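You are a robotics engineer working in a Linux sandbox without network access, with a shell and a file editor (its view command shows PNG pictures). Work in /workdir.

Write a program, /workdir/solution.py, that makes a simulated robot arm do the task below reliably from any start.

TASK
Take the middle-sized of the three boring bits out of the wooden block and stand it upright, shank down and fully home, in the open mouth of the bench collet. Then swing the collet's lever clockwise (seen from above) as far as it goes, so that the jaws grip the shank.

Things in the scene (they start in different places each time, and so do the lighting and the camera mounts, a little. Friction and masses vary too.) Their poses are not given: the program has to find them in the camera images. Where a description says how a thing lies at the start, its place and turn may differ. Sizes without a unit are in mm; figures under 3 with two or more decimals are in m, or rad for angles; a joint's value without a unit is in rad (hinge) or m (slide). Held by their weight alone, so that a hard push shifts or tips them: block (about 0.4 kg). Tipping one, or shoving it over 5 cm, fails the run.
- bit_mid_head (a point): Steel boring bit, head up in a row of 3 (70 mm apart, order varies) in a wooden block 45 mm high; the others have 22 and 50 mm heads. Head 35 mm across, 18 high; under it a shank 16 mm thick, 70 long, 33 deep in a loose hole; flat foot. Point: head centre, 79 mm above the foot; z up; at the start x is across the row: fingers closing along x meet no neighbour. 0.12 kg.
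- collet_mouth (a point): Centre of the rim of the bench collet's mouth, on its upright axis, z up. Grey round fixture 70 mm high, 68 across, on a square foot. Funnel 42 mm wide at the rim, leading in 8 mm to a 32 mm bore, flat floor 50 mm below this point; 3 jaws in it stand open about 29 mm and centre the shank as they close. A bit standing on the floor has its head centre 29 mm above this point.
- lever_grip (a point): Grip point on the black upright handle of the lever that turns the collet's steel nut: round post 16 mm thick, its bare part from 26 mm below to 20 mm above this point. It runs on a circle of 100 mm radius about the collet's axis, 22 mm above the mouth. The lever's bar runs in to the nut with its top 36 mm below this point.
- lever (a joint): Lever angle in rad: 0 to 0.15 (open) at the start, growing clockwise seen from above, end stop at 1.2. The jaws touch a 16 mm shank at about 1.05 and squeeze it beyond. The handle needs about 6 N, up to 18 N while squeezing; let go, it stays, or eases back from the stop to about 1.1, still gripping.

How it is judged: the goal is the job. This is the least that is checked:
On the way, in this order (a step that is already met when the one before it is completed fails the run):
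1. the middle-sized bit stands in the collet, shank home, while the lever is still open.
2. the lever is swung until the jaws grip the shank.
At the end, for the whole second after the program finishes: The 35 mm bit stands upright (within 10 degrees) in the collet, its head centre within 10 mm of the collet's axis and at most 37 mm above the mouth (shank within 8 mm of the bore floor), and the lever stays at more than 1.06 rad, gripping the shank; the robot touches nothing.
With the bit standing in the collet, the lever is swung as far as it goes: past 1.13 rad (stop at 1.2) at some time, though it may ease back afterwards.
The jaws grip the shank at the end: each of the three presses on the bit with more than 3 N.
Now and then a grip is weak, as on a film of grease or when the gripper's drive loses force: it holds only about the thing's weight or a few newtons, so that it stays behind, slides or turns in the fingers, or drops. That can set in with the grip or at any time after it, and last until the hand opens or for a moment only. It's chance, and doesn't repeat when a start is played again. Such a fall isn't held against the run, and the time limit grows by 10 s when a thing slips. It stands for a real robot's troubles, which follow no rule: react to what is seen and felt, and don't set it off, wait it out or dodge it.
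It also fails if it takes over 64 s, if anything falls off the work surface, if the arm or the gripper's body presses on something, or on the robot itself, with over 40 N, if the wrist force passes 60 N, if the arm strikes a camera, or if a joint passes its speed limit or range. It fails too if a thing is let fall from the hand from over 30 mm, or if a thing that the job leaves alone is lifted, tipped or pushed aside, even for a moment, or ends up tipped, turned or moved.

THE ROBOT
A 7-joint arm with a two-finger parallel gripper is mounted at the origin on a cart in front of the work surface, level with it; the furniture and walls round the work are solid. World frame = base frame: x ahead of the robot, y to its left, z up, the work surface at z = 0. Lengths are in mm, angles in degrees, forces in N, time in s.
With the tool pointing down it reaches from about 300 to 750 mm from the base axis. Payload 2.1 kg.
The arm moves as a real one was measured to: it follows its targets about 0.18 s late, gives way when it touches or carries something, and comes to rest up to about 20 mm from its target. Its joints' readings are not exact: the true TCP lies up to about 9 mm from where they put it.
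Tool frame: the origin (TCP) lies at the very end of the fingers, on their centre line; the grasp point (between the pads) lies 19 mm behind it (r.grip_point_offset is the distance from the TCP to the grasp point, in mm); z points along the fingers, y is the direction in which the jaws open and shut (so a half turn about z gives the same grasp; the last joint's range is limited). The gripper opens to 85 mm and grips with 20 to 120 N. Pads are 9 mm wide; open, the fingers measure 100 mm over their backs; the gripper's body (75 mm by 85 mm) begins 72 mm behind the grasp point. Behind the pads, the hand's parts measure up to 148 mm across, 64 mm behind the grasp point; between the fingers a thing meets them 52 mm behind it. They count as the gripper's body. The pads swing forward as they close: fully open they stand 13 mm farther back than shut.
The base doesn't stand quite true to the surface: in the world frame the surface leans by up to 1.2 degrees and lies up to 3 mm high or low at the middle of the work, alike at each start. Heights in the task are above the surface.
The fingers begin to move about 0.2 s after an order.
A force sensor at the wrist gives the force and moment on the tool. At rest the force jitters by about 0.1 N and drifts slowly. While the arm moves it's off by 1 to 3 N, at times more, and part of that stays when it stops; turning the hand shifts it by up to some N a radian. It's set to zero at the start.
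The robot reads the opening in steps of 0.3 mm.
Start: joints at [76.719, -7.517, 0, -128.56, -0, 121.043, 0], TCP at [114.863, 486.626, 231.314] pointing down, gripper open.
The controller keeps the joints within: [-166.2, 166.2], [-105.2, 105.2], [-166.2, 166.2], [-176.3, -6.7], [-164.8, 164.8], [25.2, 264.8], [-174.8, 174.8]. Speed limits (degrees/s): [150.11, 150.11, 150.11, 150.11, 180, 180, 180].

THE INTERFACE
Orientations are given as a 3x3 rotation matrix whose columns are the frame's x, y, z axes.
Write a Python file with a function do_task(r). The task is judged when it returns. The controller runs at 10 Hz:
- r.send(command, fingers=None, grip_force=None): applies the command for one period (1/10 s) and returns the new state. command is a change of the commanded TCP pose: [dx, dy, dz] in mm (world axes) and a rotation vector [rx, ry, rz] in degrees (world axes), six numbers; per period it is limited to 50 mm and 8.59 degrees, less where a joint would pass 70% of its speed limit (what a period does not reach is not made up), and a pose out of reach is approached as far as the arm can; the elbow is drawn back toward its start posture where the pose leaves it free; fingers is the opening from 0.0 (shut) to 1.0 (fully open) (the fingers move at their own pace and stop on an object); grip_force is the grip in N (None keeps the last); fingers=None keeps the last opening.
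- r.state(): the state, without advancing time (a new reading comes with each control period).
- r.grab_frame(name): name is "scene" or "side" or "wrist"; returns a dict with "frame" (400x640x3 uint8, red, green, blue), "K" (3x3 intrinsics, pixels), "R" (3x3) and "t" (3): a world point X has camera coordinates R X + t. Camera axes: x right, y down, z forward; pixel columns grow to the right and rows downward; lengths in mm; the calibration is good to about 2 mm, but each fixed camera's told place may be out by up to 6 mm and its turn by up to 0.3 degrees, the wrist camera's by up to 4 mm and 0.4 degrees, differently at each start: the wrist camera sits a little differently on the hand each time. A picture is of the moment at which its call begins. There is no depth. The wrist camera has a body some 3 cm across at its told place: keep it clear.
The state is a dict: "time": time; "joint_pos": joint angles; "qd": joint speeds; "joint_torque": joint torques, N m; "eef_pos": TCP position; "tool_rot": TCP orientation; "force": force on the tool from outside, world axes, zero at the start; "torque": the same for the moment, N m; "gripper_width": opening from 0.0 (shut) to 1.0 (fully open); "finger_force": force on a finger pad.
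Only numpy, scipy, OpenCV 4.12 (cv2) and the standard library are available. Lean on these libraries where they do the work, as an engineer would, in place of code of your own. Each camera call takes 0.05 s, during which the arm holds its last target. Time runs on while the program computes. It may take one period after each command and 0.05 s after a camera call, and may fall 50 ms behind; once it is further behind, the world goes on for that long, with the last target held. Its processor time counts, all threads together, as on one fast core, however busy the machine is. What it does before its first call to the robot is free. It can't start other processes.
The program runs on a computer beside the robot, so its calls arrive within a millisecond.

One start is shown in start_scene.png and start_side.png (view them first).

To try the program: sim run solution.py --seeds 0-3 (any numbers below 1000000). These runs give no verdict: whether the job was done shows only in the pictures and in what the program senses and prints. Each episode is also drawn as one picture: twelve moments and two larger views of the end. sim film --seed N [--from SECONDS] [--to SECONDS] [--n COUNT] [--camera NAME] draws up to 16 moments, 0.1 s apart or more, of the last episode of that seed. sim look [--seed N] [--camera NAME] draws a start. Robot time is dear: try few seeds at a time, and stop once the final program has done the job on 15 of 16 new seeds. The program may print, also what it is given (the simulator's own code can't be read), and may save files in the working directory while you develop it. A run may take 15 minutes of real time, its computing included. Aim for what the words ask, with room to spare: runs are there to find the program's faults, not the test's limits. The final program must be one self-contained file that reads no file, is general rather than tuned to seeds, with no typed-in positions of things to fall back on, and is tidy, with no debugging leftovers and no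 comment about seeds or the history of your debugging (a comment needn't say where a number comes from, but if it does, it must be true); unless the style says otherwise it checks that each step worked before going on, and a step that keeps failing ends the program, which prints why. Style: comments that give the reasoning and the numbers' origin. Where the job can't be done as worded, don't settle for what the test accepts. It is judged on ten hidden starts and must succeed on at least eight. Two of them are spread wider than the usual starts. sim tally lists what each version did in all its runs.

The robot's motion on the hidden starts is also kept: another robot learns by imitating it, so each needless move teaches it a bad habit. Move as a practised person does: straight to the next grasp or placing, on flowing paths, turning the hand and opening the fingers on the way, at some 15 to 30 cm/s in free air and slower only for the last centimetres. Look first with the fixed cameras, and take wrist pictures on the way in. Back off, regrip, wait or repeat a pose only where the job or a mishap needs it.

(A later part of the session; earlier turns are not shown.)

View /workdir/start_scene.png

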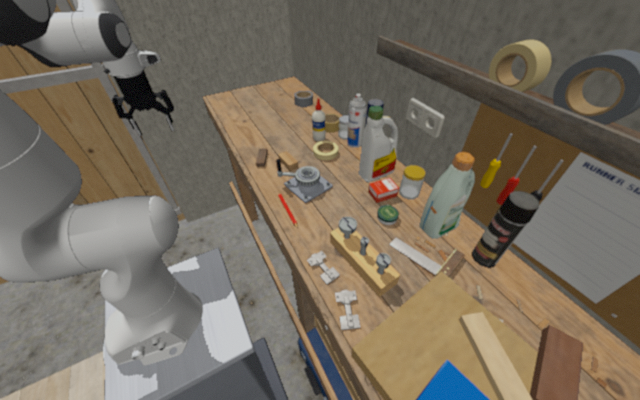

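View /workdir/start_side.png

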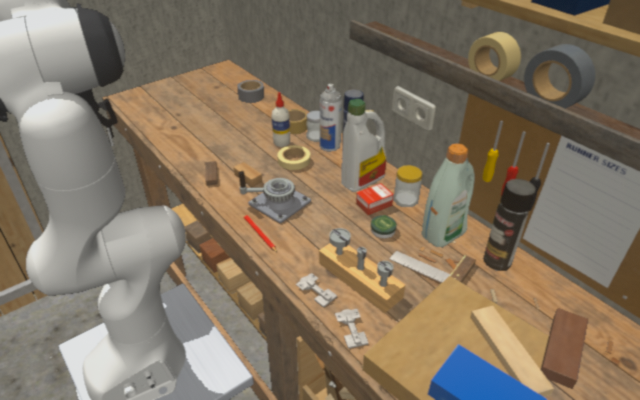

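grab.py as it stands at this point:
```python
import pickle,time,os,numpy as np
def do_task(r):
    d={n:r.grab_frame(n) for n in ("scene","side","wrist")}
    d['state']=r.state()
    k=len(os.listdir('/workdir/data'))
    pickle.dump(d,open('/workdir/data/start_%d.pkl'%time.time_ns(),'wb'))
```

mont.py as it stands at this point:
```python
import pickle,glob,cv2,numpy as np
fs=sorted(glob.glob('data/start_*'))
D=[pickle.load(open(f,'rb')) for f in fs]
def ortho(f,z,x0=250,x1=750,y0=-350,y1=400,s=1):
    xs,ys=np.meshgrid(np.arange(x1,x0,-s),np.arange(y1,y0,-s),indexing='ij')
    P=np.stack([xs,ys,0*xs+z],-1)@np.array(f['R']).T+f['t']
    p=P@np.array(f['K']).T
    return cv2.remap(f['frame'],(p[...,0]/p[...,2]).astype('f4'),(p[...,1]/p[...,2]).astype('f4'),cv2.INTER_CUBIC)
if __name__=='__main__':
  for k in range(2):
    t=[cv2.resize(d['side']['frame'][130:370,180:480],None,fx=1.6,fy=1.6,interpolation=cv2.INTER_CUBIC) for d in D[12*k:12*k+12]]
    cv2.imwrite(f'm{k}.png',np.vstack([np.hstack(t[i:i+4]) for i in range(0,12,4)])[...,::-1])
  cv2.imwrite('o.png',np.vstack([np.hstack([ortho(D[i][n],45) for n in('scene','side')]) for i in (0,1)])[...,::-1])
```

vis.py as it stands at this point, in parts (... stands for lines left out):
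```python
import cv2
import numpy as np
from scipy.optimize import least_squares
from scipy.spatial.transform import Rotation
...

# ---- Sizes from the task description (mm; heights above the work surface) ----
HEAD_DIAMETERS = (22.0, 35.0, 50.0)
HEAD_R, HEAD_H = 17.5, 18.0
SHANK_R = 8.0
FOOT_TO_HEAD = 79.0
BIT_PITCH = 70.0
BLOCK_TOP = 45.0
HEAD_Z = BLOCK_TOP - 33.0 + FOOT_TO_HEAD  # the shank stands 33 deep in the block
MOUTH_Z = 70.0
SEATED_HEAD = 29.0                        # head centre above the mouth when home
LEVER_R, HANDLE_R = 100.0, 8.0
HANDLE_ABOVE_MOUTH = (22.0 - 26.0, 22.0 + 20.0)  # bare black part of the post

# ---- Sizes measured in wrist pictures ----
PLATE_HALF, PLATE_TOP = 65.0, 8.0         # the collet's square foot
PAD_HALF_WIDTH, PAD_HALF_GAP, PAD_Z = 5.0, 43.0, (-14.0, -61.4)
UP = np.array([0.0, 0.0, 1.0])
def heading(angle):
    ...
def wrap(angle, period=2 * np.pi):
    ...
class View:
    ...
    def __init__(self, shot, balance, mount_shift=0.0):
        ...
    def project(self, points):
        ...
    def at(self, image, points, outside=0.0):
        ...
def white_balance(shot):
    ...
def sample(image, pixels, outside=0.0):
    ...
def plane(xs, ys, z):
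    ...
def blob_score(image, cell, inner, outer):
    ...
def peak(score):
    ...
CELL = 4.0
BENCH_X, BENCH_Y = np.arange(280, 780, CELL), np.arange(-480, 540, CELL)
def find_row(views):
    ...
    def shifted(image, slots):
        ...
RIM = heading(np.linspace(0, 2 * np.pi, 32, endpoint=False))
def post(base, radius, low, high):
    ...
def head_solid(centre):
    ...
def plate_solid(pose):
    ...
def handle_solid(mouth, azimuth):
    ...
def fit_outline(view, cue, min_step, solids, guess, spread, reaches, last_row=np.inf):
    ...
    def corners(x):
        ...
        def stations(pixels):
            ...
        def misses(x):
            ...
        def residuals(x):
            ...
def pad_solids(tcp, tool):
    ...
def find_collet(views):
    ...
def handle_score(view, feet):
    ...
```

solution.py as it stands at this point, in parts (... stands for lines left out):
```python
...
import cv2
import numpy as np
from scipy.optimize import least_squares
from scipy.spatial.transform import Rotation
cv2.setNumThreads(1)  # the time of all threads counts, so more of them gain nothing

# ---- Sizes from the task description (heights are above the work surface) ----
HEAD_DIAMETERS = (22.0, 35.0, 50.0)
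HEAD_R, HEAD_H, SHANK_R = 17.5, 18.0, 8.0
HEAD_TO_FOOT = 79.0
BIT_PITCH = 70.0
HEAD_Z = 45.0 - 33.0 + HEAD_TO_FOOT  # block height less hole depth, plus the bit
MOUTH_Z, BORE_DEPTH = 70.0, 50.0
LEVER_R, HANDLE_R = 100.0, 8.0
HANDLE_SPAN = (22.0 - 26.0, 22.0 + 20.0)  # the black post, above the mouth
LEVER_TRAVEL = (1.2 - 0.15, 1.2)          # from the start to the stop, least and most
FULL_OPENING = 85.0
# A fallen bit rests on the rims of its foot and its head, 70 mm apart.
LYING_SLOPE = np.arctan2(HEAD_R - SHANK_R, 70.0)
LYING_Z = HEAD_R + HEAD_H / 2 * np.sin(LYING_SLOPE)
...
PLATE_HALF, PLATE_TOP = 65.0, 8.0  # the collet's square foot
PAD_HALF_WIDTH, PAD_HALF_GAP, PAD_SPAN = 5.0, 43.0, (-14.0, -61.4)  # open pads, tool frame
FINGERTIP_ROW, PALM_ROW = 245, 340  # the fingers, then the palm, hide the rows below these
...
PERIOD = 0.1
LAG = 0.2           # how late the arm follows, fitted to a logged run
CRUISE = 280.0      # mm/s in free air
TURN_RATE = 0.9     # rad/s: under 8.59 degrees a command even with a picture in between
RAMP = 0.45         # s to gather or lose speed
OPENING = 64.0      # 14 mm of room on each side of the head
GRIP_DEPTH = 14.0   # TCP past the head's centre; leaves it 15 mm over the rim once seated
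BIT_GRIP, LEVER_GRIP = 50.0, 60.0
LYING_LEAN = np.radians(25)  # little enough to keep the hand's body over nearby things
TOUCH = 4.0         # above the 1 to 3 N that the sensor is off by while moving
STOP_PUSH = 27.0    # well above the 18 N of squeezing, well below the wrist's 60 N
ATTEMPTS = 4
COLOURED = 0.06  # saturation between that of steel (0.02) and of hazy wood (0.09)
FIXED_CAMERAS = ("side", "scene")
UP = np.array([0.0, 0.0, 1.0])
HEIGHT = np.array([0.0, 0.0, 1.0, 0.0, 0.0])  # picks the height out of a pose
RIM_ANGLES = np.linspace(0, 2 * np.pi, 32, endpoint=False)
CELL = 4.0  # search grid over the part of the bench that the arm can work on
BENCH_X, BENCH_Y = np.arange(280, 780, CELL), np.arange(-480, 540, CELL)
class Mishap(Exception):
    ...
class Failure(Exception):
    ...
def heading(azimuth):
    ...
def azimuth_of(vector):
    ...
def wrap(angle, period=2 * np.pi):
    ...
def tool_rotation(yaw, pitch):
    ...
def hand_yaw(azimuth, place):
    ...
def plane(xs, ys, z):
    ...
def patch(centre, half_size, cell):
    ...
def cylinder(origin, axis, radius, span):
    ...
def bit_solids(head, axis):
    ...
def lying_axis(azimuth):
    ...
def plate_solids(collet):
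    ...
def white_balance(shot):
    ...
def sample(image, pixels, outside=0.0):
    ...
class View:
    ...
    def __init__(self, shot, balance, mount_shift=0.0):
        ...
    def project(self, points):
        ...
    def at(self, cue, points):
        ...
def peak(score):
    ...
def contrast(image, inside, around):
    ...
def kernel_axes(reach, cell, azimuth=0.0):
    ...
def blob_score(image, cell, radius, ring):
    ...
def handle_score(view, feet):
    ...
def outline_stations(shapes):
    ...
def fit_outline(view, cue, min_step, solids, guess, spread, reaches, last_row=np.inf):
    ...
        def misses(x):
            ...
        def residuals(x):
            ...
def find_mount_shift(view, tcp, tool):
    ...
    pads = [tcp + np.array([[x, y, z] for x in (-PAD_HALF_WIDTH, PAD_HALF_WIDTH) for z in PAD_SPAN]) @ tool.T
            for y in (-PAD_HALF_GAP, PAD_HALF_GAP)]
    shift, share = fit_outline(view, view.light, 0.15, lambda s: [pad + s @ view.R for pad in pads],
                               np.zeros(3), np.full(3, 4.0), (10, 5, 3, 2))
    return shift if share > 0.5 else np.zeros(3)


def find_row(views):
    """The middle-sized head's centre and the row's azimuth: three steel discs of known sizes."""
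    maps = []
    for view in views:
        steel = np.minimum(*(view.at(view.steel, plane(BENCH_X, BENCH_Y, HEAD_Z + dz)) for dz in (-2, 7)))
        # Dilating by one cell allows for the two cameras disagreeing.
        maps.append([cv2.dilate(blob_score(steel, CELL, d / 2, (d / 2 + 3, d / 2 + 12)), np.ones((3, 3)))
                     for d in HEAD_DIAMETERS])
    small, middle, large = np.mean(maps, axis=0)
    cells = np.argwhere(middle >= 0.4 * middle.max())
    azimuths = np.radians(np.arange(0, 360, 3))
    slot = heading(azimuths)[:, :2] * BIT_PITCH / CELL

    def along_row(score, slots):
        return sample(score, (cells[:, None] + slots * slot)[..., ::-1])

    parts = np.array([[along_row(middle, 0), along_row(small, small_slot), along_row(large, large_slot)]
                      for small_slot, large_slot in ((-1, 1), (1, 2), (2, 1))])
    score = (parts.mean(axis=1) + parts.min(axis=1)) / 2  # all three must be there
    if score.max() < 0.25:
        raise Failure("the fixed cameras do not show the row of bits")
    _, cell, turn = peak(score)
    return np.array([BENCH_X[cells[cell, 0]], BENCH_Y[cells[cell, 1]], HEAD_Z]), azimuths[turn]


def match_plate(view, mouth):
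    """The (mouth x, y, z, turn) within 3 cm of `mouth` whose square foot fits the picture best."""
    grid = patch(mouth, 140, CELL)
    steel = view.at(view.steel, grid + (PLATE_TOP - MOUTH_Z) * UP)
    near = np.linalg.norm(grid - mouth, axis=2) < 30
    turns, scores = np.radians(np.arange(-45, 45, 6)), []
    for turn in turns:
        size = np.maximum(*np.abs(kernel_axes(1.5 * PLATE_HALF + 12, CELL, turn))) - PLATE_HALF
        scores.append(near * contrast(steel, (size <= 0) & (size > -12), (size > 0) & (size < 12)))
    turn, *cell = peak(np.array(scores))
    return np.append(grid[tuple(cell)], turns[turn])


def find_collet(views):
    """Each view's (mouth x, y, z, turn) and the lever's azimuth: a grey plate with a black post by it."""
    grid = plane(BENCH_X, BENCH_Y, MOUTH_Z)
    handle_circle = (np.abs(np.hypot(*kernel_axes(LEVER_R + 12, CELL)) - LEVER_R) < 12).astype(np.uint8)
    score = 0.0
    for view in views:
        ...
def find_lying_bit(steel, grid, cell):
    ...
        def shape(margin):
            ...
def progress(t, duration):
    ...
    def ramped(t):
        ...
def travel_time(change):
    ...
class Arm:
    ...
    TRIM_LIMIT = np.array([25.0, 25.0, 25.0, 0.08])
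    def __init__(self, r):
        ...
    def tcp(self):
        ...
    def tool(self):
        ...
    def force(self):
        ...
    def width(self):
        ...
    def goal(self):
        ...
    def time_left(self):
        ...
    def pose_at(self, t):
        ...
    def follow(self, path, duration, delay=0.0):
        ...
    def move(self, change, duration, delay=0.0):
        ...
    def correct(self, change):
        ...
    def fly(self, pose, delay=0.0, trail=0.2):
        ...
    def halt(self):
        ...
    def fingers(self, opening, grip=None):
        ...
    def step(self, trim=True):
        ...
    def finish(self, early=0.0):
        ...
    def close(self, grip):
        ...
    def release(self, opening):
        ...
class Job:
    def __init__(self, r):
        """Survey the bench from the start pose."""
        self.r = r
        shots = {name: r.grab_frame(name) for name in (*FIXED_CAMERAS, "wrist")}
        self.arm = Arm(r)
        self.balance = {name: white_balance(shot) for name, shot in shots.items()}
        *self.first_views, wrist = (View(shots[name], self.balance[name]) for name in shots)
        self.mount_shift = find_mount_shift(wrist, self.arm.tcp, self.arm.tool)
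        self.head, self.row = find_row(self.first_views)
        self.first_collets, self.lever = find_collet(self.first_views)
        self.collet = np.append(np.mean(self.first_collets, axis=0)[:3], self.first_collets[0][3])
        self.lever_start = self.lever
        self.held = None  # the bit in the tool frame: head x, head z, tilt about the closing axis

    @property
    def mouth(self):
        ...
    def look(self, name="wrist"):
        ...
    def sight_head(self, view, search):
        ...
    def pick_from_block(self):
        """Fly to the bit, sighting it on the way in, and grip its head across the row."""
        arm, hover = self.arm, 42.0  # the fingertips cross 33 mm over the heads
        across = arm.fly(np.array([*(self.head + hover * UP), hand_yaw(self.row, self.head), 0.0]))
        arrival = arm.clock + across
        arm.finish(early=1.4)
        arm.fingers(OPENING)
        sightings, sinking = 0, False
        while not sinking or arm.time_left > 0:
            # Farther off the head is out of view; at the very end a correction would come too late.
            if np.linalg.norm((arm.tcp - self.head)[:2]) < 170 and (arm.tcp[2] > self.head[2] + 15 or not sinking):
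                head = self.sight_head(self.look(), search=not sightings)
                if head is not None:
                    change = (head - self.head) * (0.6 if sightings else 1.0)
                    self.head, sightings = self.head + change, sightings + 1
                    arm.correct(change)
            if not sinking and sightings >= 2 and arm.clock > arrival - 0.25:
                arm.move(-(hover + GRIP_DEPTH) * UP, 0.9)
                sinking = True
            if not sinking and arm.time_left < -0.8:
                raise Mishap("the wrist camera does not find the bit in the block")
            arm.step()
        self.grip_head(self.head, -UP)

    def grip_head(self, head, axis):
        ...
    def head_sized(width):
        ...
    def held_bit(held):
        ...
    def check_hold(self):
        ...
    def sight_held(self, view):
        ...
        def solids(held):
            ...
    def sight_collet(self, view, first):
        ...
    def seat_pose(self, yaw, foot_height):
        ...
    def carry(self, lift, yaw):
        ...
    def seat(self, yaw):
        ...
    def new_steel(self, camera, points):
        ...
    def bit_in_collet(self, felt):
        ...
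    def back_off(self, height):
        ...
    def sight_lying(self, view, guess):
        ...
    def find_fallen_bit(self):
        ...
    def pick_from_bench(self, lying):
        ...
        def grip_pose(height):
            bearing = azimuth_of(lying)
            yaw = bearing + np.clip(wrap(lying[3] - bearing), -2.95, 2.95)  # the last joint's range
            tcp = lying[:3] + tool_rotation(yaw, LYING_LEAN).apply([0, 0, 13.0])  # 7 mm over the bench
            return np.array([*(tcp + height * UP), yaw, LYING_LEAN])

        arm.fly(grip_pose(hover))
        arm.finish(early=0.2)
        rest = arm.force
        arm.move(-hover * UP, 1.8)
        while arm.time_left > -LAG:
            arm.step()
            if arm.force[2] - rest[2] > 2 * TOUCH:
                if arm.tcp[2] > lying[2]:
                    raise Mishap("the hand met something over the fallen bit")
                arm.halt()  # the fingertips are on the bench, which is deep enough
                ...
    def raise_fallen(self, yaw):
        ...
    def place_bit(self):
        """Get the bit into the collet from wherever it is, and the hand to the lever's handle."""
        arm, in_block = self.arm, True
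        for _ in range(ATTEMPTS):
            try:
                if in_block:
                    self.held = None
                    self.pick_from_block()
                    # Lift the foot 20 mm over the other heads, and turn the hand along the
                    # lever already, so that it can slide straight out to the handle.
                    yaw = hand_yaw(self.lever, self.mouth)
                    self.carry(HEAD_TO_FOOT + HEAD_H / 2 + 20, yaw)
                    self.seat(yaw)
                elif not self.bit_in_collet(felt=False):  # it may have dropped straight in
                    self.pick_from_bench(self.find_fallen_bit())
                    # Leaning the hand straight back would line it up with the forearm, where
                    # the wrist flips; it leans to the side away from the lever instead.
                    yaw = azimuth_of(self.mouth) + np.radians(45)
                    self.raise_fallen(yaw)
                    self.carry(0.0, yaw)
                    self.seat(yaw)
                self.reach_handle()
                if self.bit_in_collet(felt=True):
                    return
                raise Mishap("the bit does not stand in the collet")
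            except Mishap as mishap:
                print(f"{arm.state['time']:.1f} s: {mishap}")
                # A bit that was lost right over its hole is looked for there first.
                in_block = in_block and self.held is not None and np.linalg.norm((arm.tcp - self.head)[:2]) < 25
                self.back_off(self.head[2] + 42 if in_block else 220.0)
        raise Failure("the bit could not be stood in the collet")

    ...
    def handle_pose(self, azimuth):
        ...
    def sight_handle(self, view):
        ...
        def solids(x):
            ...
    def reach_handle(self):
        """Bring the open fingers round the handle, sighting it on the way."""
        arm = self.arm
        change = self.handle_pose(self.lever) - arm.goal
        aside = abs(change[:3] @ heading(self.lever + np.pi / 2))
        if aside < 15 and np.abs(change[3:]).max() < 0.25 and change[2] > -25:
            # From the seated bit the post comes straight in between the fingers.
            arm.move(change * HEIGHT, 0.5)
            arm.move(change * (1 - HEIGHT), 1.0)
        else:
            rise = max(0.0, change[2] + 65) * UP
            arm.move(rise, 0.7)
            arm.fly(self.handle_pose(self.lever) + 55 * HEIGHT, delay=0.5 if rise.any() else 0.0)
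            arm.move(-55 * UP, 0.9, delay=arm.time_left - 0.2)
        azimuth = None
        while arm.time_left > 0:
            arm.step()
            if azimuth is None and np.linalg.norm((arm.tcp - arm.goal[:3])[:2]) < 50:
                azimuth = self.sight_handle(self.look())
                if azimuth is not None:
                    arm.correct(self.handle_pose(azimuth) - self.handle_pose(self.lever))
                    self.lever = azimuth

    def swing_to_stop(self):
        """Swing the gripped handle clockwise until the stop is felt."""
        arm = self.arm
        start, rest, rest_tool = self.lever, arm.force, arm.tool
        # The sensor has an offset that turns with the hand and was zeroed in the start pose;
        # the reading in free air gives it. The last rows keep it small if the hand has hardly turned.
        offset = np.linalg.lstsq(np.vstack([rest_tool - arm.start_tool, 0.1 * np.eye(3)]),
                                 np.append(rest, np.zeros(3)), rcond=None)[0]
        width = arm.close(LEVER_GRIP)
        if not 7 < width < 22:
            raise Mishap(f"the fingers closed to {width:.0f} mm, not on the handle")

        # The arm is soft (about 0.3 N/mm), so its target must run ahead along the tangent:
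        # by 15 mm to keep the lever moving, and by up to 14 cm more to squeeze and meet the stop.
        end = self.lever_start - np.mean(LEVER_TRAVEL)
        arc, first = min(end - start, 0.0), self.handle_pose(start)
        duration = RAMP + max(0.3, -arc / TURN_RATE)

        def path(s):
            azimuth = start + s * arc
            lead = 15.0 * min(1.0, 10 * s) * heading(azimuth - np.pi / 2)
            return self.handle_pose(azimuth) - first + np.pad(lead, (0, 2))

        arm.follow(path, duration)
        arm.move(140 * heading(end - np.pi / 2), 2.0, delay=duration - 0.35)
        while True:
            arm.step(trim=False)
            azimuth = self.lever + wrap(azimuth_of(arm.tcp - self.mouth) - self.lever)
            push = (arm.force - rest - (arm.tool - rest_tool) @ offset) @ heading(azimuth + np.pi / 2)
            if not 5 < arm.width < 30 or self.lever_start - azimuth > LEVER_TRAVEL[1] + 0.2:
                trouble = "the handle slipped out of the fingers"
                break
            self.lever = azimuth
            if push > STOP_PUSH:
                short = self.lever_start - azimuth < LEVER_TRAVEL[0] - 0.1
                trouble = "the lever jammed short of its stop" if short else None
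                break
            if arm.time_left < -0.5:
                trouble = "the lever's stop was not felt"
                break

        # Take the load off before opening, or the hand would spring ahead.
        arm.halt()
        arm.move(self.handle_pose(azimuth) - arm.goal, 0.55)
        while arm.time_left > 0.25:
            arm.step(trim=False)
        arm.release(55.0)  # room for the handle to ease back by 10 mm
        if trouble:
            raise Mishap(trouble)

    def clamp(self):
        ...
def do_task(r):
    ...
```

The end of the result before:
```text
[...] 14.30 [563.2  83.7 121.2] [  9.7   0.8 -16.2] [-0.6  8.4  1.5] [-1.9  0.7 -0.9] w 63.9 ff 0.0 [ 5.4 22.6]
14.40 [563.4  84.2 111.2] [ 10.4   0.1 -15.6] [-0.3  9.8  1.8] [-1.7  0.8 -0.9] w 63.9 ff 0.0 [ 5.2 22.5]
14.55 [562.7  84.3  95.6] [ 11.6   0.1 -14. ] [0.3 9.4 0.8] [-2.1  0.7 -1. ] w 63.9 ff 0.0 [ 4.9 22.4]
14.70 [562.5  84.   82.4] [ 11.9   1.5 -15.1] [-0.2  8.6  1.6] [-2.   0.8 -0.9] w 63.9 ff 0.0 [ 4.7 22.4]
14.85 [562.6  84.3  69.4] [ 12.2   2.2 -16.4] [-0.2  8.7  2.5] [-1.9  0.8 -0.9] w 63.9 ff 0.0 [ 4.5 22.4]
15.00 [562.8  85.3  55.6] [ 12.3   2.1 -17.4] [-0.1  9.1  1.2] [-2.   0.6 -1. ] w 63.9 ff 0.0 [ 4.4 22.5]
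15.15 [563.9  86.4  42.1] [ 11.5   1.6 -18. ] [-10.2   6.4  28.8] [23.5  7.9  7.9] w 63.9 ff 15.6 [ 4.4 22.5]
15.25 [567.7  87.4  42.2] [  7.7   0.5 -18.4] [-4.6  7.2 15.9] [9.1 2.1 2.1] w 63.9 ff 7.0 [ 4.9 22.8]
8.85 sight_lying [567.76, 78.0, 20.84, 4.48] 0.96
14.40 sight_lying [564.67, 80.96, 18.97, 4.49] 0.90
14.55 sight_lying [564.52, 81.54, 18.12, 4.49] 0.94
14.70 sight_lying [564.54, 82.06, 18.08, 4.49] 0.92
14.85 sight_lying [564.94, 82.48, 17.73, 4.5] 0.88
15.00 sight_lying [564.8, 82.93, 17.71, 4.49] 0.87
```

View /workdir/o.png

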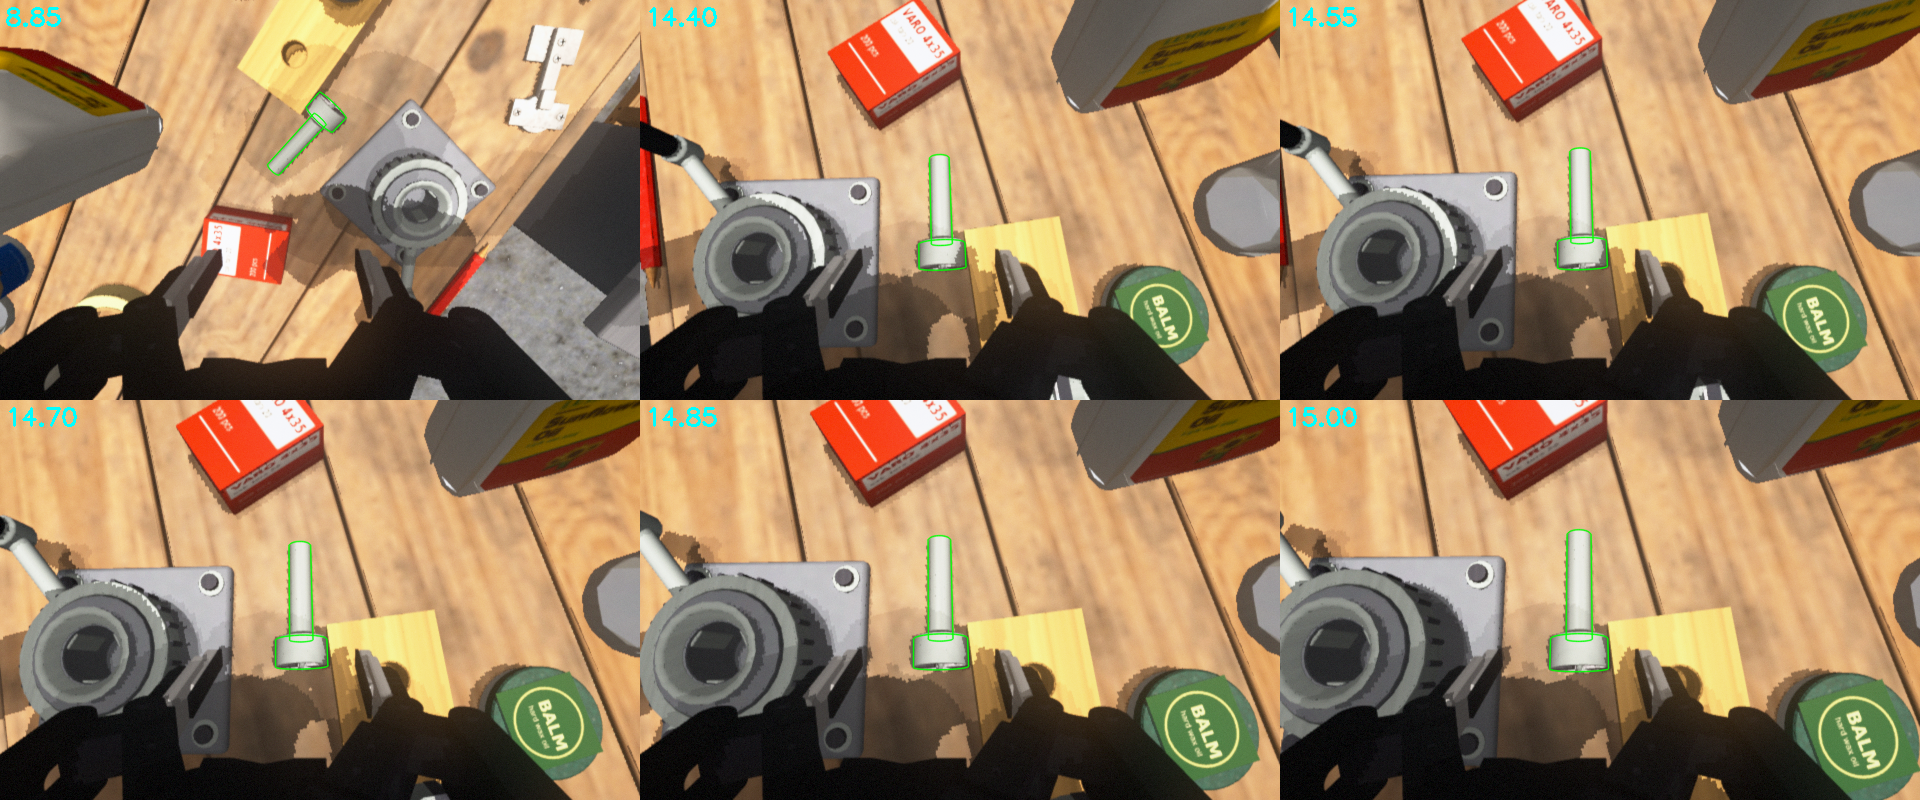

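```bash
cd /workdir; python3 - <<'E'
s=open('solution.py').read()
def rep(a,b):
    global s
    assert s.count(a)==1,a
    s=s.replace(a,b)
rep("""                    raise Mishap("the hand met something over the fallen bit")
""","""                    self.back_off(lying[2] + hover)
                    raise Failure("the fallen bit lies too close to something for the fingers to fit")
""")
a=s.index("        if aside < 15 and");b=s.index("    def swing_to_stop")
s=s[:a]+'''        sliding = aside < 15 and np.abs(change[3:]).max() < 0.25 and change[2] > -25
        if sliding:  # from the seated bit the post comes straight in between the fingers
            arm.move(change * HEIGHT, 0.5)
            arm.move(change * (1 - HEIGHT), 1.0)
        else:
            rise = max(0.0, change[2] + 65) * UP
            arm.move(rise, 0.7)
            arm.fly(self.handle_pose(self.lever) + 55 * HEIGHT, delay=0.5 if rise.any() else 0.0)
            arm.move(-55 * UP, 1.0, delay=arm.time_left - 0.2)
        azimuth = None
        while arm.time_left > 0:
            arm.step()
            if azimuth is None and arm.time_left < (0.4 if sliding else 0.9):
                view = self.look()
                if not sliding:  # the readings' error is another after a big change of posture
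                    self.sight_collet(view, first=True)
                azimuth = self.sight_handle(view)
                self.lever = self.lever if azimuth is None else azimuth
                change = self.handle_pose(self.lever) - arm.goal
                if np.linalg.norm(change[:3]) > 2.0:
                    arm.correct(change)

'''+s[b:]
open('solution.py','w').write(s)
E
sim run grab.py --seeds 100-139 >/dev/null; cat > t6.py <<'E'
import solution
from solution import *
from mont import D
import inspect
src=inspect.getsource(find_row).replace("    return np.array([BENCH_X[c","    far=np.linalg.norm(cells-cells[cell],axis=1)>8; global M; M=(score.max(),score[:,far].max() if far.any() else 0)\n    return np.array([BENCH_X[c")
exec(src)
np.set_printoptions(precision=0,suppress=True,linewidth=200)
T=[]
for i,d in enumerate(D):
    vs=[View(d[n],white_balance(d[n])) for n in('side','scene')]
    h,a=find_row(vs);c,l=find_collet(vs);w=View(d['wrist'],white_balance(d['wrist']));sh=find_mount_shift(w,d['state']['eef_pos'],d['state']['tool_rot'])
    print(i,h[:2],'%.0f'%(np.degrees(a)%180),'%.2f %.2f'%M,c[0][:2],(c[1]-c[0])[:2],'%.0f %.0f'%(np.degrees(c[0][3]),np.degrees(l-c[0][3])),sh)
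    im=d['side']['frame'].copy();cv2.circle(im,tuple(vs[0].project(h).round().astype(int)),2,(0,0,255),-1)
    if i>=24:T.append(im[170:330,270:450])
cv2.imwrite('o.png',cv2.resize(np.vstack([np.hstack(T[i:i+8]) for i in range(0,40,8)])[...,::-1],None,fx=1.35,fy=1.35))
E
python3 t6.py
```

View /workdir/o.png

```text
0 [464. -84.] 66 0.81 0.58 [517. 247.] [2. 6.] 13 140 [-3.  1.  0.]
1 [516. -60.] 87 0.82 0.55 [537. 243.] [8. 6.] -14 136 [1. 2. 0.]
2 [568. -88.] 84 0.79 0.59 [498. 201.] [-8. -5.] -12 137 [0. 2. 2.]
3 [512. -52.] 75 0.82 0.62 [537. 192.] [-2.  4.] 3 136 [-0. -0. -1.]
4 [ 544. -204.] 84 0.62 0.56 [480. 250.] [-0.  5.] -12 139 [-0. -2.  3.]
5 [ 512. -196.] 90 0.83 0.59 [474. 155.] [ 1. -4.] -6 140 [ 1. -4.  1.]
6 [ 552. -136.] 81 0.80 0.56 [498. 238.] [-4. -1.] -3 133 [ 1.  0. -2.]
7 [492. -76.] 111 0.80 0.59 [591. 256.] [ 2. -4.] -7 140 [-1. -0. -0.]
8 [ 576. -136.] 87 0.67 0.62 [487. 272.] [5. 9.] 8 137 [-2.  0.  0.]
9 [560. -56.] 120 0.75 0.58 [519. 181.] [5. 1.] 8 139 [ 1. -0. -0.]
10 [524.  64.] 93 0.75 0.57 [600. 250.] [ 6. -4.] -6 140 [-3.  1.  3.]
11 [504.  -8.] 108 0.80 0.55 [458. 270.] [-10. -12.] -13 131 [1. 2. 3.]
12 [444.  56.] 99 0.84 0.59 [450. 319.] [ 7. -5.] -7 133 [-1. -1. -2.]
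13 [516. -48.] 84 0.82 0.56 [579. 270.] [3. 2.] -7 133 [ 2. -0. -1.]
14 [ 516. -196.] 96 0.78 0.60 [508. 207.] [3. 9.] 11 133 [1. 1. 0.]
15 [ 556. -180.] 99 0.60 0.58 [451. 139.] [ 4. -1.] 1 136 [-4. -0. -2.]
16 [608.  60.] 87 0.78 0.61 [455. 115.] [0. 5.] -14 132 [-1.  2. -1.]
17 [572.  40.] 96 0.67 0.57 [462. 212.] [6. 9.] -4 141 [-1. -2. -2.]
18 [ 600. -172.] 78 0.61 0.56 [558. 179.] [  2. -11.] -12 135 [ 0.  2. -1.]
19 [544. -92.] 117 0.81 0.64 [503. 238.] [-9. -3.] -13 132 [-2.  0.  1.]
20 [ 544. -120.] 78 0.76 0.57 [494. 288.] [1. 2.] -1 133 [-0. -0. -1.]
21 [444.   4.] 102 0.71 0.56 [464. 263.] [12. 15.] -12 133 [-0. -1. -1.]
22 [ 604. -140.] 114 0.71 0.56 [464. 226.] [-3. -3.] 4 138 [0. 1. 2.]
23 [536.  76.] 102 0.80 0.59 [525. 257.] [4. 3.] -12 136 [ 0.  1. -2.]
24 [520.  36.] 126 0.78 0.57 [509. 213.] [ 3. 14.] -6 135 [-1. -3.  4.]
25 [504. -32.] 105 0.67 0.60 [514. 250.] [-0.  5.] 3 135 [0. 2. 0.]
26 [ 580. -120.] 120 0.59 0.54 [538. 172.] [  1. -20.] 2 135 [1. 1. 1.]
27 [ 524. -128.] 87 0.64 0.57 [504. 189.] [13.  7.] -13 135 [-1.  2.  1.]
28 [548. -92.] 117 0.80 0.60 [563. 237.] [ 5. -1.] -11 133 [-1.  1.  0.]
29 [ 464. -132.] 99 0.83 0.56 [570. 186.] [ 7. -6.] -3 136 [ 1. -1.  2.]
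30 [488.  56.] 93 0.64 0.53 [583. 198.] [4. 8.] -12 135 [ 0. -1. -1.]
31 [524. -64.] 90 0.79 0.61 [539. 241.] [-0. 13.] 5 138 [ 3. -1. -0.]
32 [520. -40.] 105 0.78 0.59 [529. 236.] [-14.  -8.] 3 136 [-1.  1.  3.]
33 [456.  -8.] 96 0.85 0.58 [587. 285.] [-2. -0.] 9 133 [ 3. -2.  0.]
34 [564.  56.] 96 0.81 0.57 [491. 261.] [-1.  2.] -0 138 [-0.  2. -1.]
35 [524. -28.] 129 0.77 0.60 [502. 265.] [-9. -1.] -8 132 [0. 1. 1.]
36 [568. -68.] 81 0.77 0.55 [458. 297.] [-0.  2.] -13 130 [ 2. -1. -0.]
37 [544.   4.] 99 0.70 0.61 [487. 230.] [-1.  2.] 4 141 [-0. -4. -0.]
38 [656. -48.] 81 0.69 0.62 [515. 212.] [-1.  7.] 6 132 [-0.  0.  3.]
39 [588.   8.] 78 0.72 0.55 [566. 240.] [-4. -2.] -8 133 [-1. -3.  4.]
40 [600. -72.] 96 0.78 0.60 [496. 147.] [-6. -2.] 14 139 [-2. -4.  1.]
41 [556. -32.] 102 0.57 0.57 [589. 195.] [-12.  -5.] -14 132 [-0. -3.  4.]
42 [536.   0.] 72 0.66 0.54 [600. 201.] [-21.  -2.] -9 134 [-2. -2.  2.]
43 [504. -44.] 81 0.82 0.60 [498. 257.] [ -7. -10.] 3 141 [1. 3. 0.]
44 [ 492. -104.] 78 0.81 0.56 [466. 215.] [12.  0.] 5 141 [-2. -1.  2.]
45 [532. -56.] 72 0.82 0.57 [488. 180.] [-1. -2.] 3 135 [ 2. -2. -1.]
46 [ 552. -160.] 99 0.74 0.59 [551. 177.] [-6.  8.] -8 140 [ 0. -0.  3.]
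47 [568.  76.] 96 0.68 0.62 [586. 230.] [-8.  2.] -11 138 [-1.  0. -0.]
48 [508.  48.] 99 0.63 0.49 [546. 204.] [12. 11.] 7 141 [0. 2. 3.]
49 [532. -96.] 120 0.83 0.59 [557. 225.] [-4.  1.] -9 134 [ 1. -1.  0.]
50 [ 604. -112.] 90 0.74 0.55 [563. 184.] [6. 8.] 12 134 [-2.  0.  1.]
51 [ 588. -140.] 99 0.67 0.57 [492. 218.] [-7. -3.] 12 138 [-1.  0.  3.]
52 [ 564. -128.] 90 0.72 0.60 [548. 235.] [3. 5.] -2 139 [ 2. -3. -0.]
53 [616. -88.] 78 0.83 0.59 [412. 201.] [ 4. -0.] 12 134 [-2.  0.  2.]
54 [588. -48.] 84 0.61 0.60 [566. 164.] [-5.  8.] -2 135 [3. 1. 2.]
55 [536.   0.] 114 0.80 0.56 [478. 225.] [-0.  4.] -10 137 [-2. -2.  1.]
56 [556.   4.] 111 0.72 0.57 [481. 257.] [ 8. -6.] 11 132 [ 1. -1. -1.]
57 [ 572. -192.] 96 0.75 0.53 [485. 198.] [10. 16.] 10 134 [-0. -3. -1.]
58 [ 504. -120.] 63 0.84 0.58 [451. 232.] [-2. -4.] 10 133 [-1. -1.  4.]
59 [ 596. -120.] 123 0.81 0.59 [456. 257.] [-7. -8.] 8 139 [-3. -3.  2.]
60 [ 584. -156.] 90 0.62 0.60 [550. 140.] [-7. -4.] -3 135 [-3. -2.  2.]
61 [ 476. -120.] 102 0.81 0.57 [495. 227.] [-6. -4.] 4 135 [ 1. -4.  0.]
62 [ 540. -112.] 96 0.82 0.57 [482. 175.] [ 2. -3.] 13 134 [0. 0. 0.]
63 [484.   4.] 117 0.82 0.59 [560. 256.] [7. 8.] 14 133 [-1.  2.  0.]
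```

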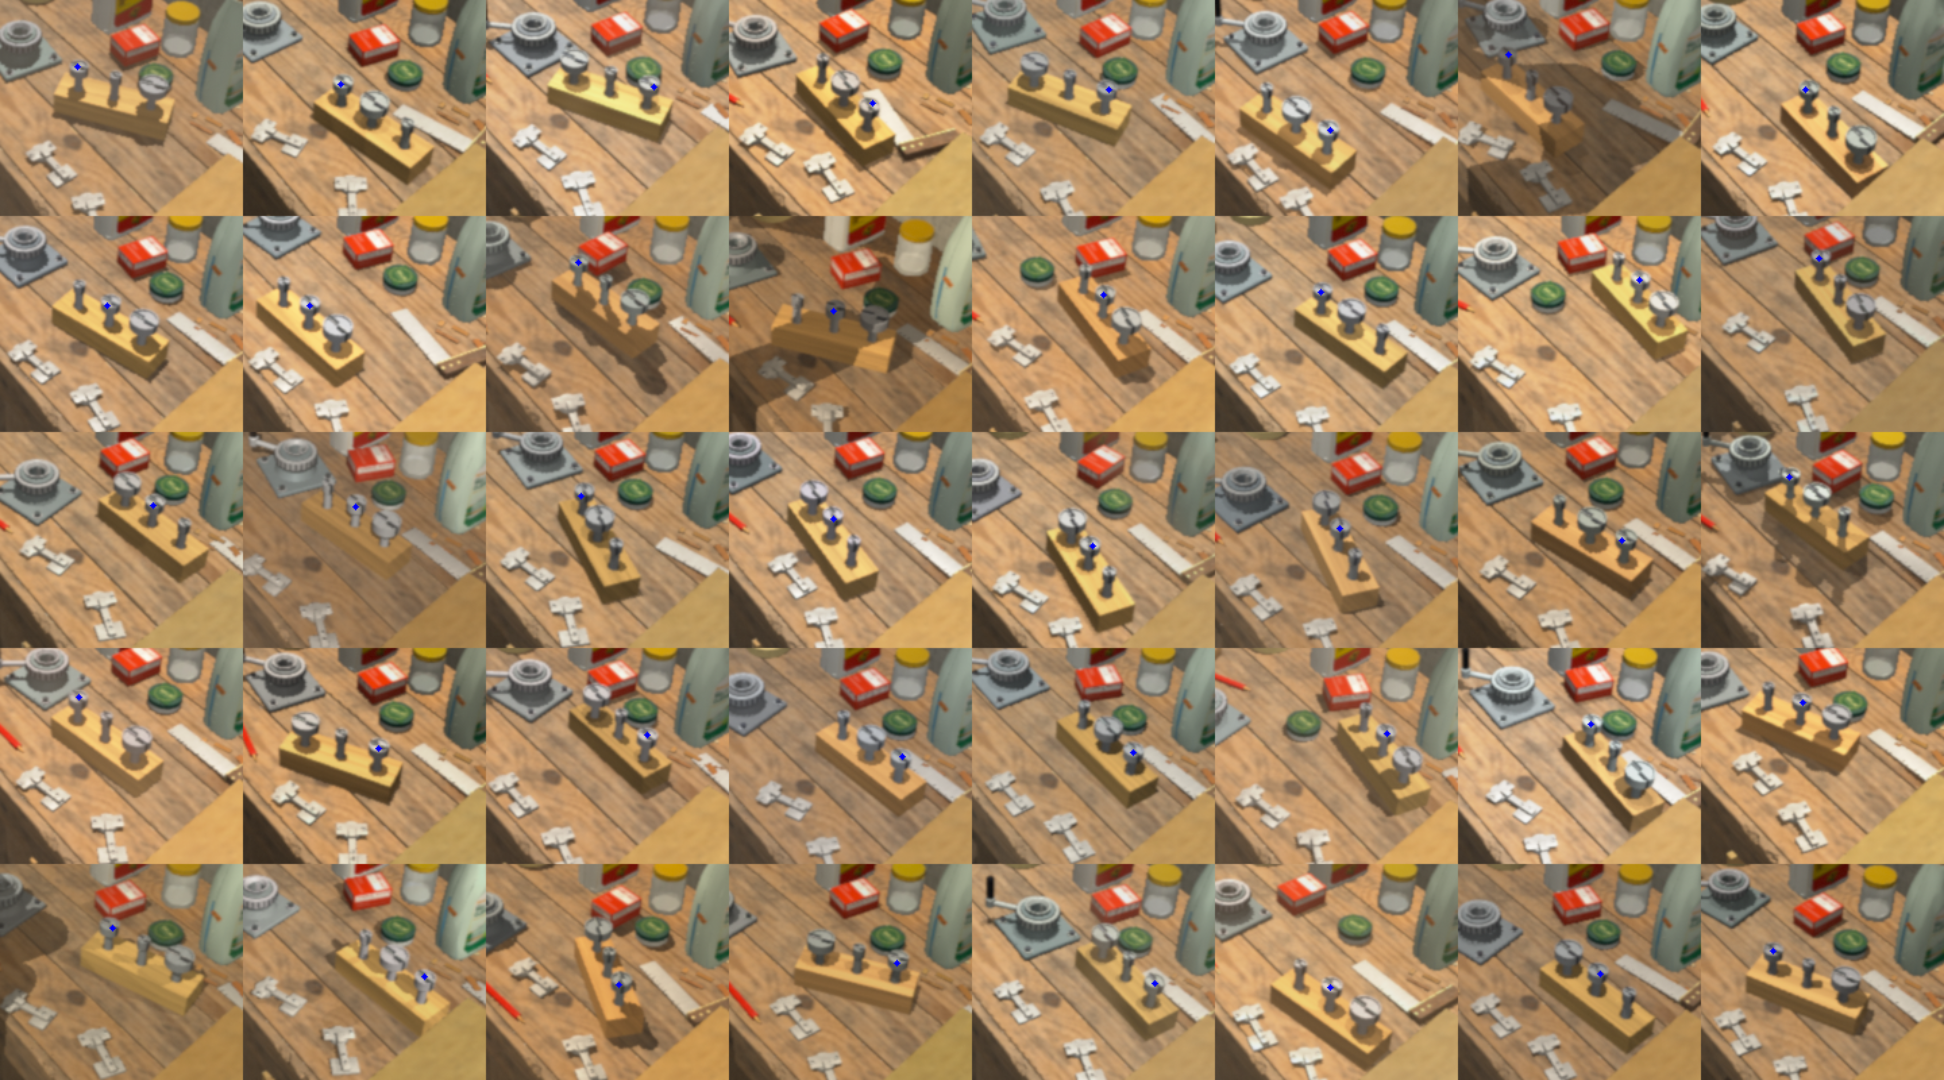

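```bash
cd /workdir; python3 - <<'E'
s=open('solution.py').read()
def rep(a,b):
    global s
    assert s.count(a)==1,a
    s=s.replace(a,b)
a=s.index("def find_row(");b=s.index("def match_plate")
s=s[:a]+'''def find_row(views):
    """The three likeliest (middle-sized head's centre, row azimuth), best first.

    The row shows as three steel discs of known sizes over a block more colourful than the bench.
    """
    maps = []
    for view in views:
        steel = np.minimum(*(view.at(view.steel, plane(BENCH_X, BENCH_Y, HEAD_Z + dz)) for dz in (-2, 7)))
        # Dilating by one cell allows for the two cameras disagreeing.
        discs = [cv2.dilate(blob_score(steel, CELL, d / 2, (d / 2 + 3, d / 2 + 12)), np.ones((3, 3)))
                 for d in HEAD_DIAMETERS]
        colour = view.at(view.colour, plane(BENCH_X, BENCH_Y, BLOCK_TOP))
        block = np.clip((colour / np.median(colour[colour > COLOURED]) - 1.0) / 0.3, 0, 1)
        maps.append([*discs, cv2.blur(cv2.dilate(block, np.ones((7, 7))), (5, 5))])
    small, middle, large, block = np.mean(maps, axis=0)
    cells = np.argwhere(middle >= 0.4 * middle.max())
    azimuths = np.radians(np.arange(0, 360, 3))
    slot = heading(azimuths)[:, :2] * BIT_PITCH / CELL

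    def along_row(score, slots):
        return sample(score, (cells[:, None] + slots * slot)[..., ::-1])

    scores = []
    for small_slot, large_slot in ((-1, 1), (1, 2), (2, 1)):
        heads = [along_row(middle, 0), along_row(small, small_slot), along_row(large, large_slot)]
        wood = np.mean([along_row(block, k) for k in (0, small_slot, large_slot)], axis=0)
        scores.append((0.75 * np.mean(heads, axis=0) + 0.25 * np.min(heads, axis=0)) * (0.5 + 0.5 * wood))
    score = np.max(scores, axis=0)
    if score.max() < 0.2:
        raise Failure("the fixed cameras do not show the row of bits")
    found = []
    for _ in HEAD_DIAMETERS:
        cell, turn = peak(score)
        found.append((np.array([BENCH_X[cells[cell, 0]], BENCH_Y[cells[cell, 1]], HEAD_Z]), azimuths[turn]))
        score[CELL * np.linalg.norm(cells - cells[cell], axis=1) < BIT_PITCH / 2] = 0.0
    return found


'''+s[b:]
rep("HEAD_Z = 45.0 - 33.0 + HEAD_TO_FOOT  # block height less hole depth, plus the bit","BLOCK_TOP = 45.0\nHEAD_Z = BLOCK_TOP - 33.0 + HEAD_TO_FOOT  # the shank stands 33 deep in its hole")
rep("self.head, self.row = find_row(self.first_views)","(self.head, self.row), *self.other_heads = find_row(self.first_views)")
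rep("""                raise Mishap("the wrist camera does not find the bit in the block")
""","""                return False
""")
rep("""        self.grip_head(self.head, -UP)
""","""        self.grip_head(self.head, -UP)
        return True
""")
rep('''grip its head across the row."""''','''grip its head across the row.

        Returns False, with the hand still above the heads, if no 35 mm head is there.
        """''')
rep("""                    self.held = None
                    self.pick_from_block()
""","""                    while not self.pick_from_block():
                        if self.held is not None:  # it was there before it slipped
                            in_block = False
                            raise Mishap("the bit is no longer in the block")
                        if not self.other_heads:
                            raise Failure("the wrist camera finds no 35 mm head in the block")
                        self.head, self.row = self.other_heads.pop(0)
""")
rep("in_block and self.held is not None and np","in_block and np")
open('solution.py','w').write(s)
E
cat > t6.py <<'E'
import solution
from solution import *
from mont import D
import inspect,time
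src=inspect.getsource(find_row).replace("azimuths[turn]))","azimuths[turn],score.max()))")
exec(src)
np.set_printoptions(precision=0,suppress=True,linewidth=200)
for i,d in enumerate(D):
    vs=[View(d[n],white_balance(d[n])) for n in('side','scene')];t=time.time()
    F=find_row(vs);print(i,F[0][0][:2],'%.0f'%(np.degrees(F[0][1])%180),*['%.2f(%.0f)'%(f[2],np.linalg.norm(f[0]-F[0][0])) for f in F],'margin %.2f'%(F[0][2]-F[1][2]),'%.2f'%(time.time()-t))
E
python3 t6.py
```

```text
0 [460. -84.] 66 0.81(0) 0.60(74) 0.57(143) margin 0.20 0.05
1 [516. -60.] 87 0.82(0) 0.58(70) 0.56(68) margin 0.24 0.04
2 [568. -92.] 84 0.79(0) 0.59(68) 0.58(228) margin 0.21 0.05
3 [520. -52.] 69 0.79(0) 0.58(142) 0.55(208) margin 0.21 0.04
4 [ 540. -204.] 81 0.62(0) 0.56(342) 0.53(68) margin 0.06 0.08
5 [ 516. -200.] 90 0.81(0) 0.59(72) 0.56(345) margin 0.22 0.05
6 [ 552. -136.] 81 0.80(0) 0.58(72) 0.58(137) margin 0.22 0.05
7 [492. -76.] 111 0.81(0) 0.59(242) 0.59(139) margin 0.22 0.05
8 [ 576. -136.] 84 0.69(0) 0.57(514) 0.55(72) margin 0.12 0.04
9 [560. -56.] 120 0.76(0) 0.60(70) 0.56(70) margin 0.16 0.05
10 [520.  64.] 93 0.75(0) 0.58(137) 0.53(68) margin 0.17 0.05
11 [504.  -8.] 108 0.79(0) 0.58(68) 0.58(71) margin 0.21 0.04
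12 [444.  56.] 99 0.84(0) 0.60(139) 0.56(69) margin 0.24 0.04
13 [516. -48.] 84 0.82(0) 0.59(74) 0.57(68) margin 0.23 0.05
14 [ 516. -196.] 96 0.78(0) 0.58(140) 0.56(69) margin 0.20 0.05
15 [ 556. -184.] 99 0.63(0) 0.58(306) 0.58(263) margin 0.05 0.06
16 [608.  60.] 87 0.79(0) 0.59(140) 0.59(64) margin 0.20 0.05
17 [572.  40.] 96 0.69(0) 0.57(141) 0.53(211) margin 0.13 0.04
18 [ 596. -172.] 78 0.63(0) 0.56(71) 0.55(293) margin 0.07 0.06
19 [544. -92.] 117 0.81(0) 0.60(68) 0.59(138) margin 0.22 0.05
20 [ 548. -120.] 81 0.77(0) 0.59(144) 0.58(69) margin 0.19 0.05
21 [444.   4.] 102 0.72(0) 0.57(68) 0.54(70) margin 0.15 0.04
22 [ 600. -140.] 114 0.72(0) 0.58(68) 0.54(138) margin 0.14 0.04
23 [536.  76.] 102 0.81(0) 0.59(71) 0.57(143) margin 0.21 0.04
24 [520.  36.] 126 0.76(0) 0.57(138) 0.56(72) margin 0.20 0.04
25 [504. -32.] 105 0.71(0) 0.54(138) 0.54(70) margin 0.17 0.04
26 [ 580. -120.] 120 0.61(0) 0.50(139) 0.49(201) margin 0.10 0.05
27 [ 524. -128.] 87 0.67(0) 0.58(68) 0.52(136) margin 0.08 0.06
28 [548. -92.] 117 0.80(0) 0.60(140) 0.58(70) margin 0.20 0.05
29 [ 460. -136.] 99 0.80(0) 0.57(142) 0.56(69) margin 0.23 0.04
30 [488.  56.] 93 0.69(0) 0.56(76) 0.55(140) margin 0.13 0.06
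31 [524. -64.] 87 0.80(0) 0.58(140) 0.55(72) margin 0.22 0.04
32 [520. -44.] 105 0.77(0) 0.57(70) 0.57(70) margin 0.20 0.05
33 [456.  -8.] 96 0.85(0) 0.60(69) 0.59(68) margin 0.25 0.05
34 [564.  52.] 96 0.80(0) 0.59(68) 0.59(133) margin 0.21 0.05
35 [524. -28.] 129 0.77(0) 0.59(72) 0.57(71) margin 0.18 0.05
36 [568. -68.] 81 0.79(0) 0.59(74) 0.57(69) margin 0.20 0.04
37 [544.   4.] 99 0.72(0) 0.59(146) 0.57(210) margin 0.13 0.04
38 [656. -48.] 81 0.72(0) 0.64(132) 0.57(70) margin 0.08 0.04
39 [592.   4.] 75 0.73(0) 0.56(136) 0.49(70) margin 0.17 0.04
40 [600. -76.] 96 0.79(0) 0.61(72) 0.56(72) margin 0.18 0.05
41 [556. -32.] 99 0.61(0) 0.52(171) 0.51(72) margin 0.08 0.05
42 [536.   0.] 72 0.66(0) 0.54(71) 0.53(156) margin 0.12 0.04
43 [504. -44.] 81 0.81(0) 0.61(227) 0.57(70) margin 0.20 0.04
44 [ 492. -104.] 78 0.82(0) 0.58(70) 0.57(71) margin 0.23 0.04
45 [528. -56.] 72 0.80(0) 0.58(210) 0.56(74) margin 0.22 0.05
46 [ 552. -160.] 99 0.75(0) 0.55(138) 0.54(290) margin 0.20 0.05
47 [568.  76.] 96 0.72(0) 0.60(209) 0.58(64) margin 0.12 0.05
48 [508.  48.] 99 0.62(0) 0.49(72) 0.46(141) margin 0.13 0.07
49 [532. -96.] 120 0.82(0) 0.60(140) 0.57(238) margin 0.22 0.04
50 [ 604. -112.] 90 0.75(0) 0.57(68) 0.55(140) margin 0.18 0.04
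51 [ 580. -144.] 96 0.69(0) 0.59(68) 0.56(262) margin 0.10 0.05
52 [ 564. -128.] 90 0.74(0) 0.57(72) 0.56(144) margin 0.17 0.05
53 [616. -88.] 78 0.81(0) 0.59(68) 0.58(69) margin 0.22 0.04
54 [588. -48.] 84 0.63(0) 0.54(138) 0.52(180) margin 0.09 0.05
55 [536.   0.] 114 0.81(0) 0.59(70) 0.56(72) margin 0.22 0.04
56 [556.   4.] 108 0.73(0) 0.58(70) 0.55(199) margin 0.14 0.04
57 [ 572. -192.] 96 0.75(0) 0.56(68) 0.55(137) margin 0.19 0.03
58 [ 504. -120.] 66 0.84(0) 0.61(72) 0.58(141) margin 0.23 0.04
59 [ 596. -120.] 123 0.81(0) 0.60(139) 0.59(246) margin 0.21 0.04
60 [ 584. -156.] 90 0.61(0) 0.59(278) 0.57(74) margin 0.02 0.05
61 [ 472. -124.] 99 0.80(0) 0.59(72) 0.56(69) margin 0.21 0.05
62 [ 536. -112.] 96 0.82(0) 0.59(72) 0.58(69) margin 0.22 0.05
63 [488.   4.] 114 0.82(0) 0.61(140) 0.57(68) margin 0.20 0.04
```

```bash
cd /workdir; cat > t7.py <<'E'
from solution import *
from mont import D
T=[]
for i in (4,8,15,18,60,41,43,59):
    d=D[i];vs=[View(d[n],white_balance(d[n])) for n in('side','scene')];F=find_row(vs)
    G=plane(BENCH_X,BENCH_Y,45.);v=vs[0];c=v.at(v.colour,G);r=c/np.median(c[c>COLOURED])
    im=cv2.remap(d['side']['frame'],v.project(plane(BENCH_X,BENCH_Y,91.)).astype('f4'),None,1)
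    for k,(h,a) in enumerate(F):
        p=lambda h:(int((h[1]+480)/4),int((h[0]-280)/4));cv2.line(im,p(h),p(h+70*heading(a)),[(0,255,0),(255,0,0),(0,0,255)][k])
    T.append(cv2.resize(np.hstack([im,(np.clip((r-1)*255,0,255)[...,None]*np.ones(3)).astype('u1')]),None,fx=1.8,fy=1.8))
cv2.imwrite('o.png',np.vstack([np.hstack(T[i:i+2]) for i in range(0,8,2)])[...,::-1])
E
python3 t7.py
```

View /workdir/o.png

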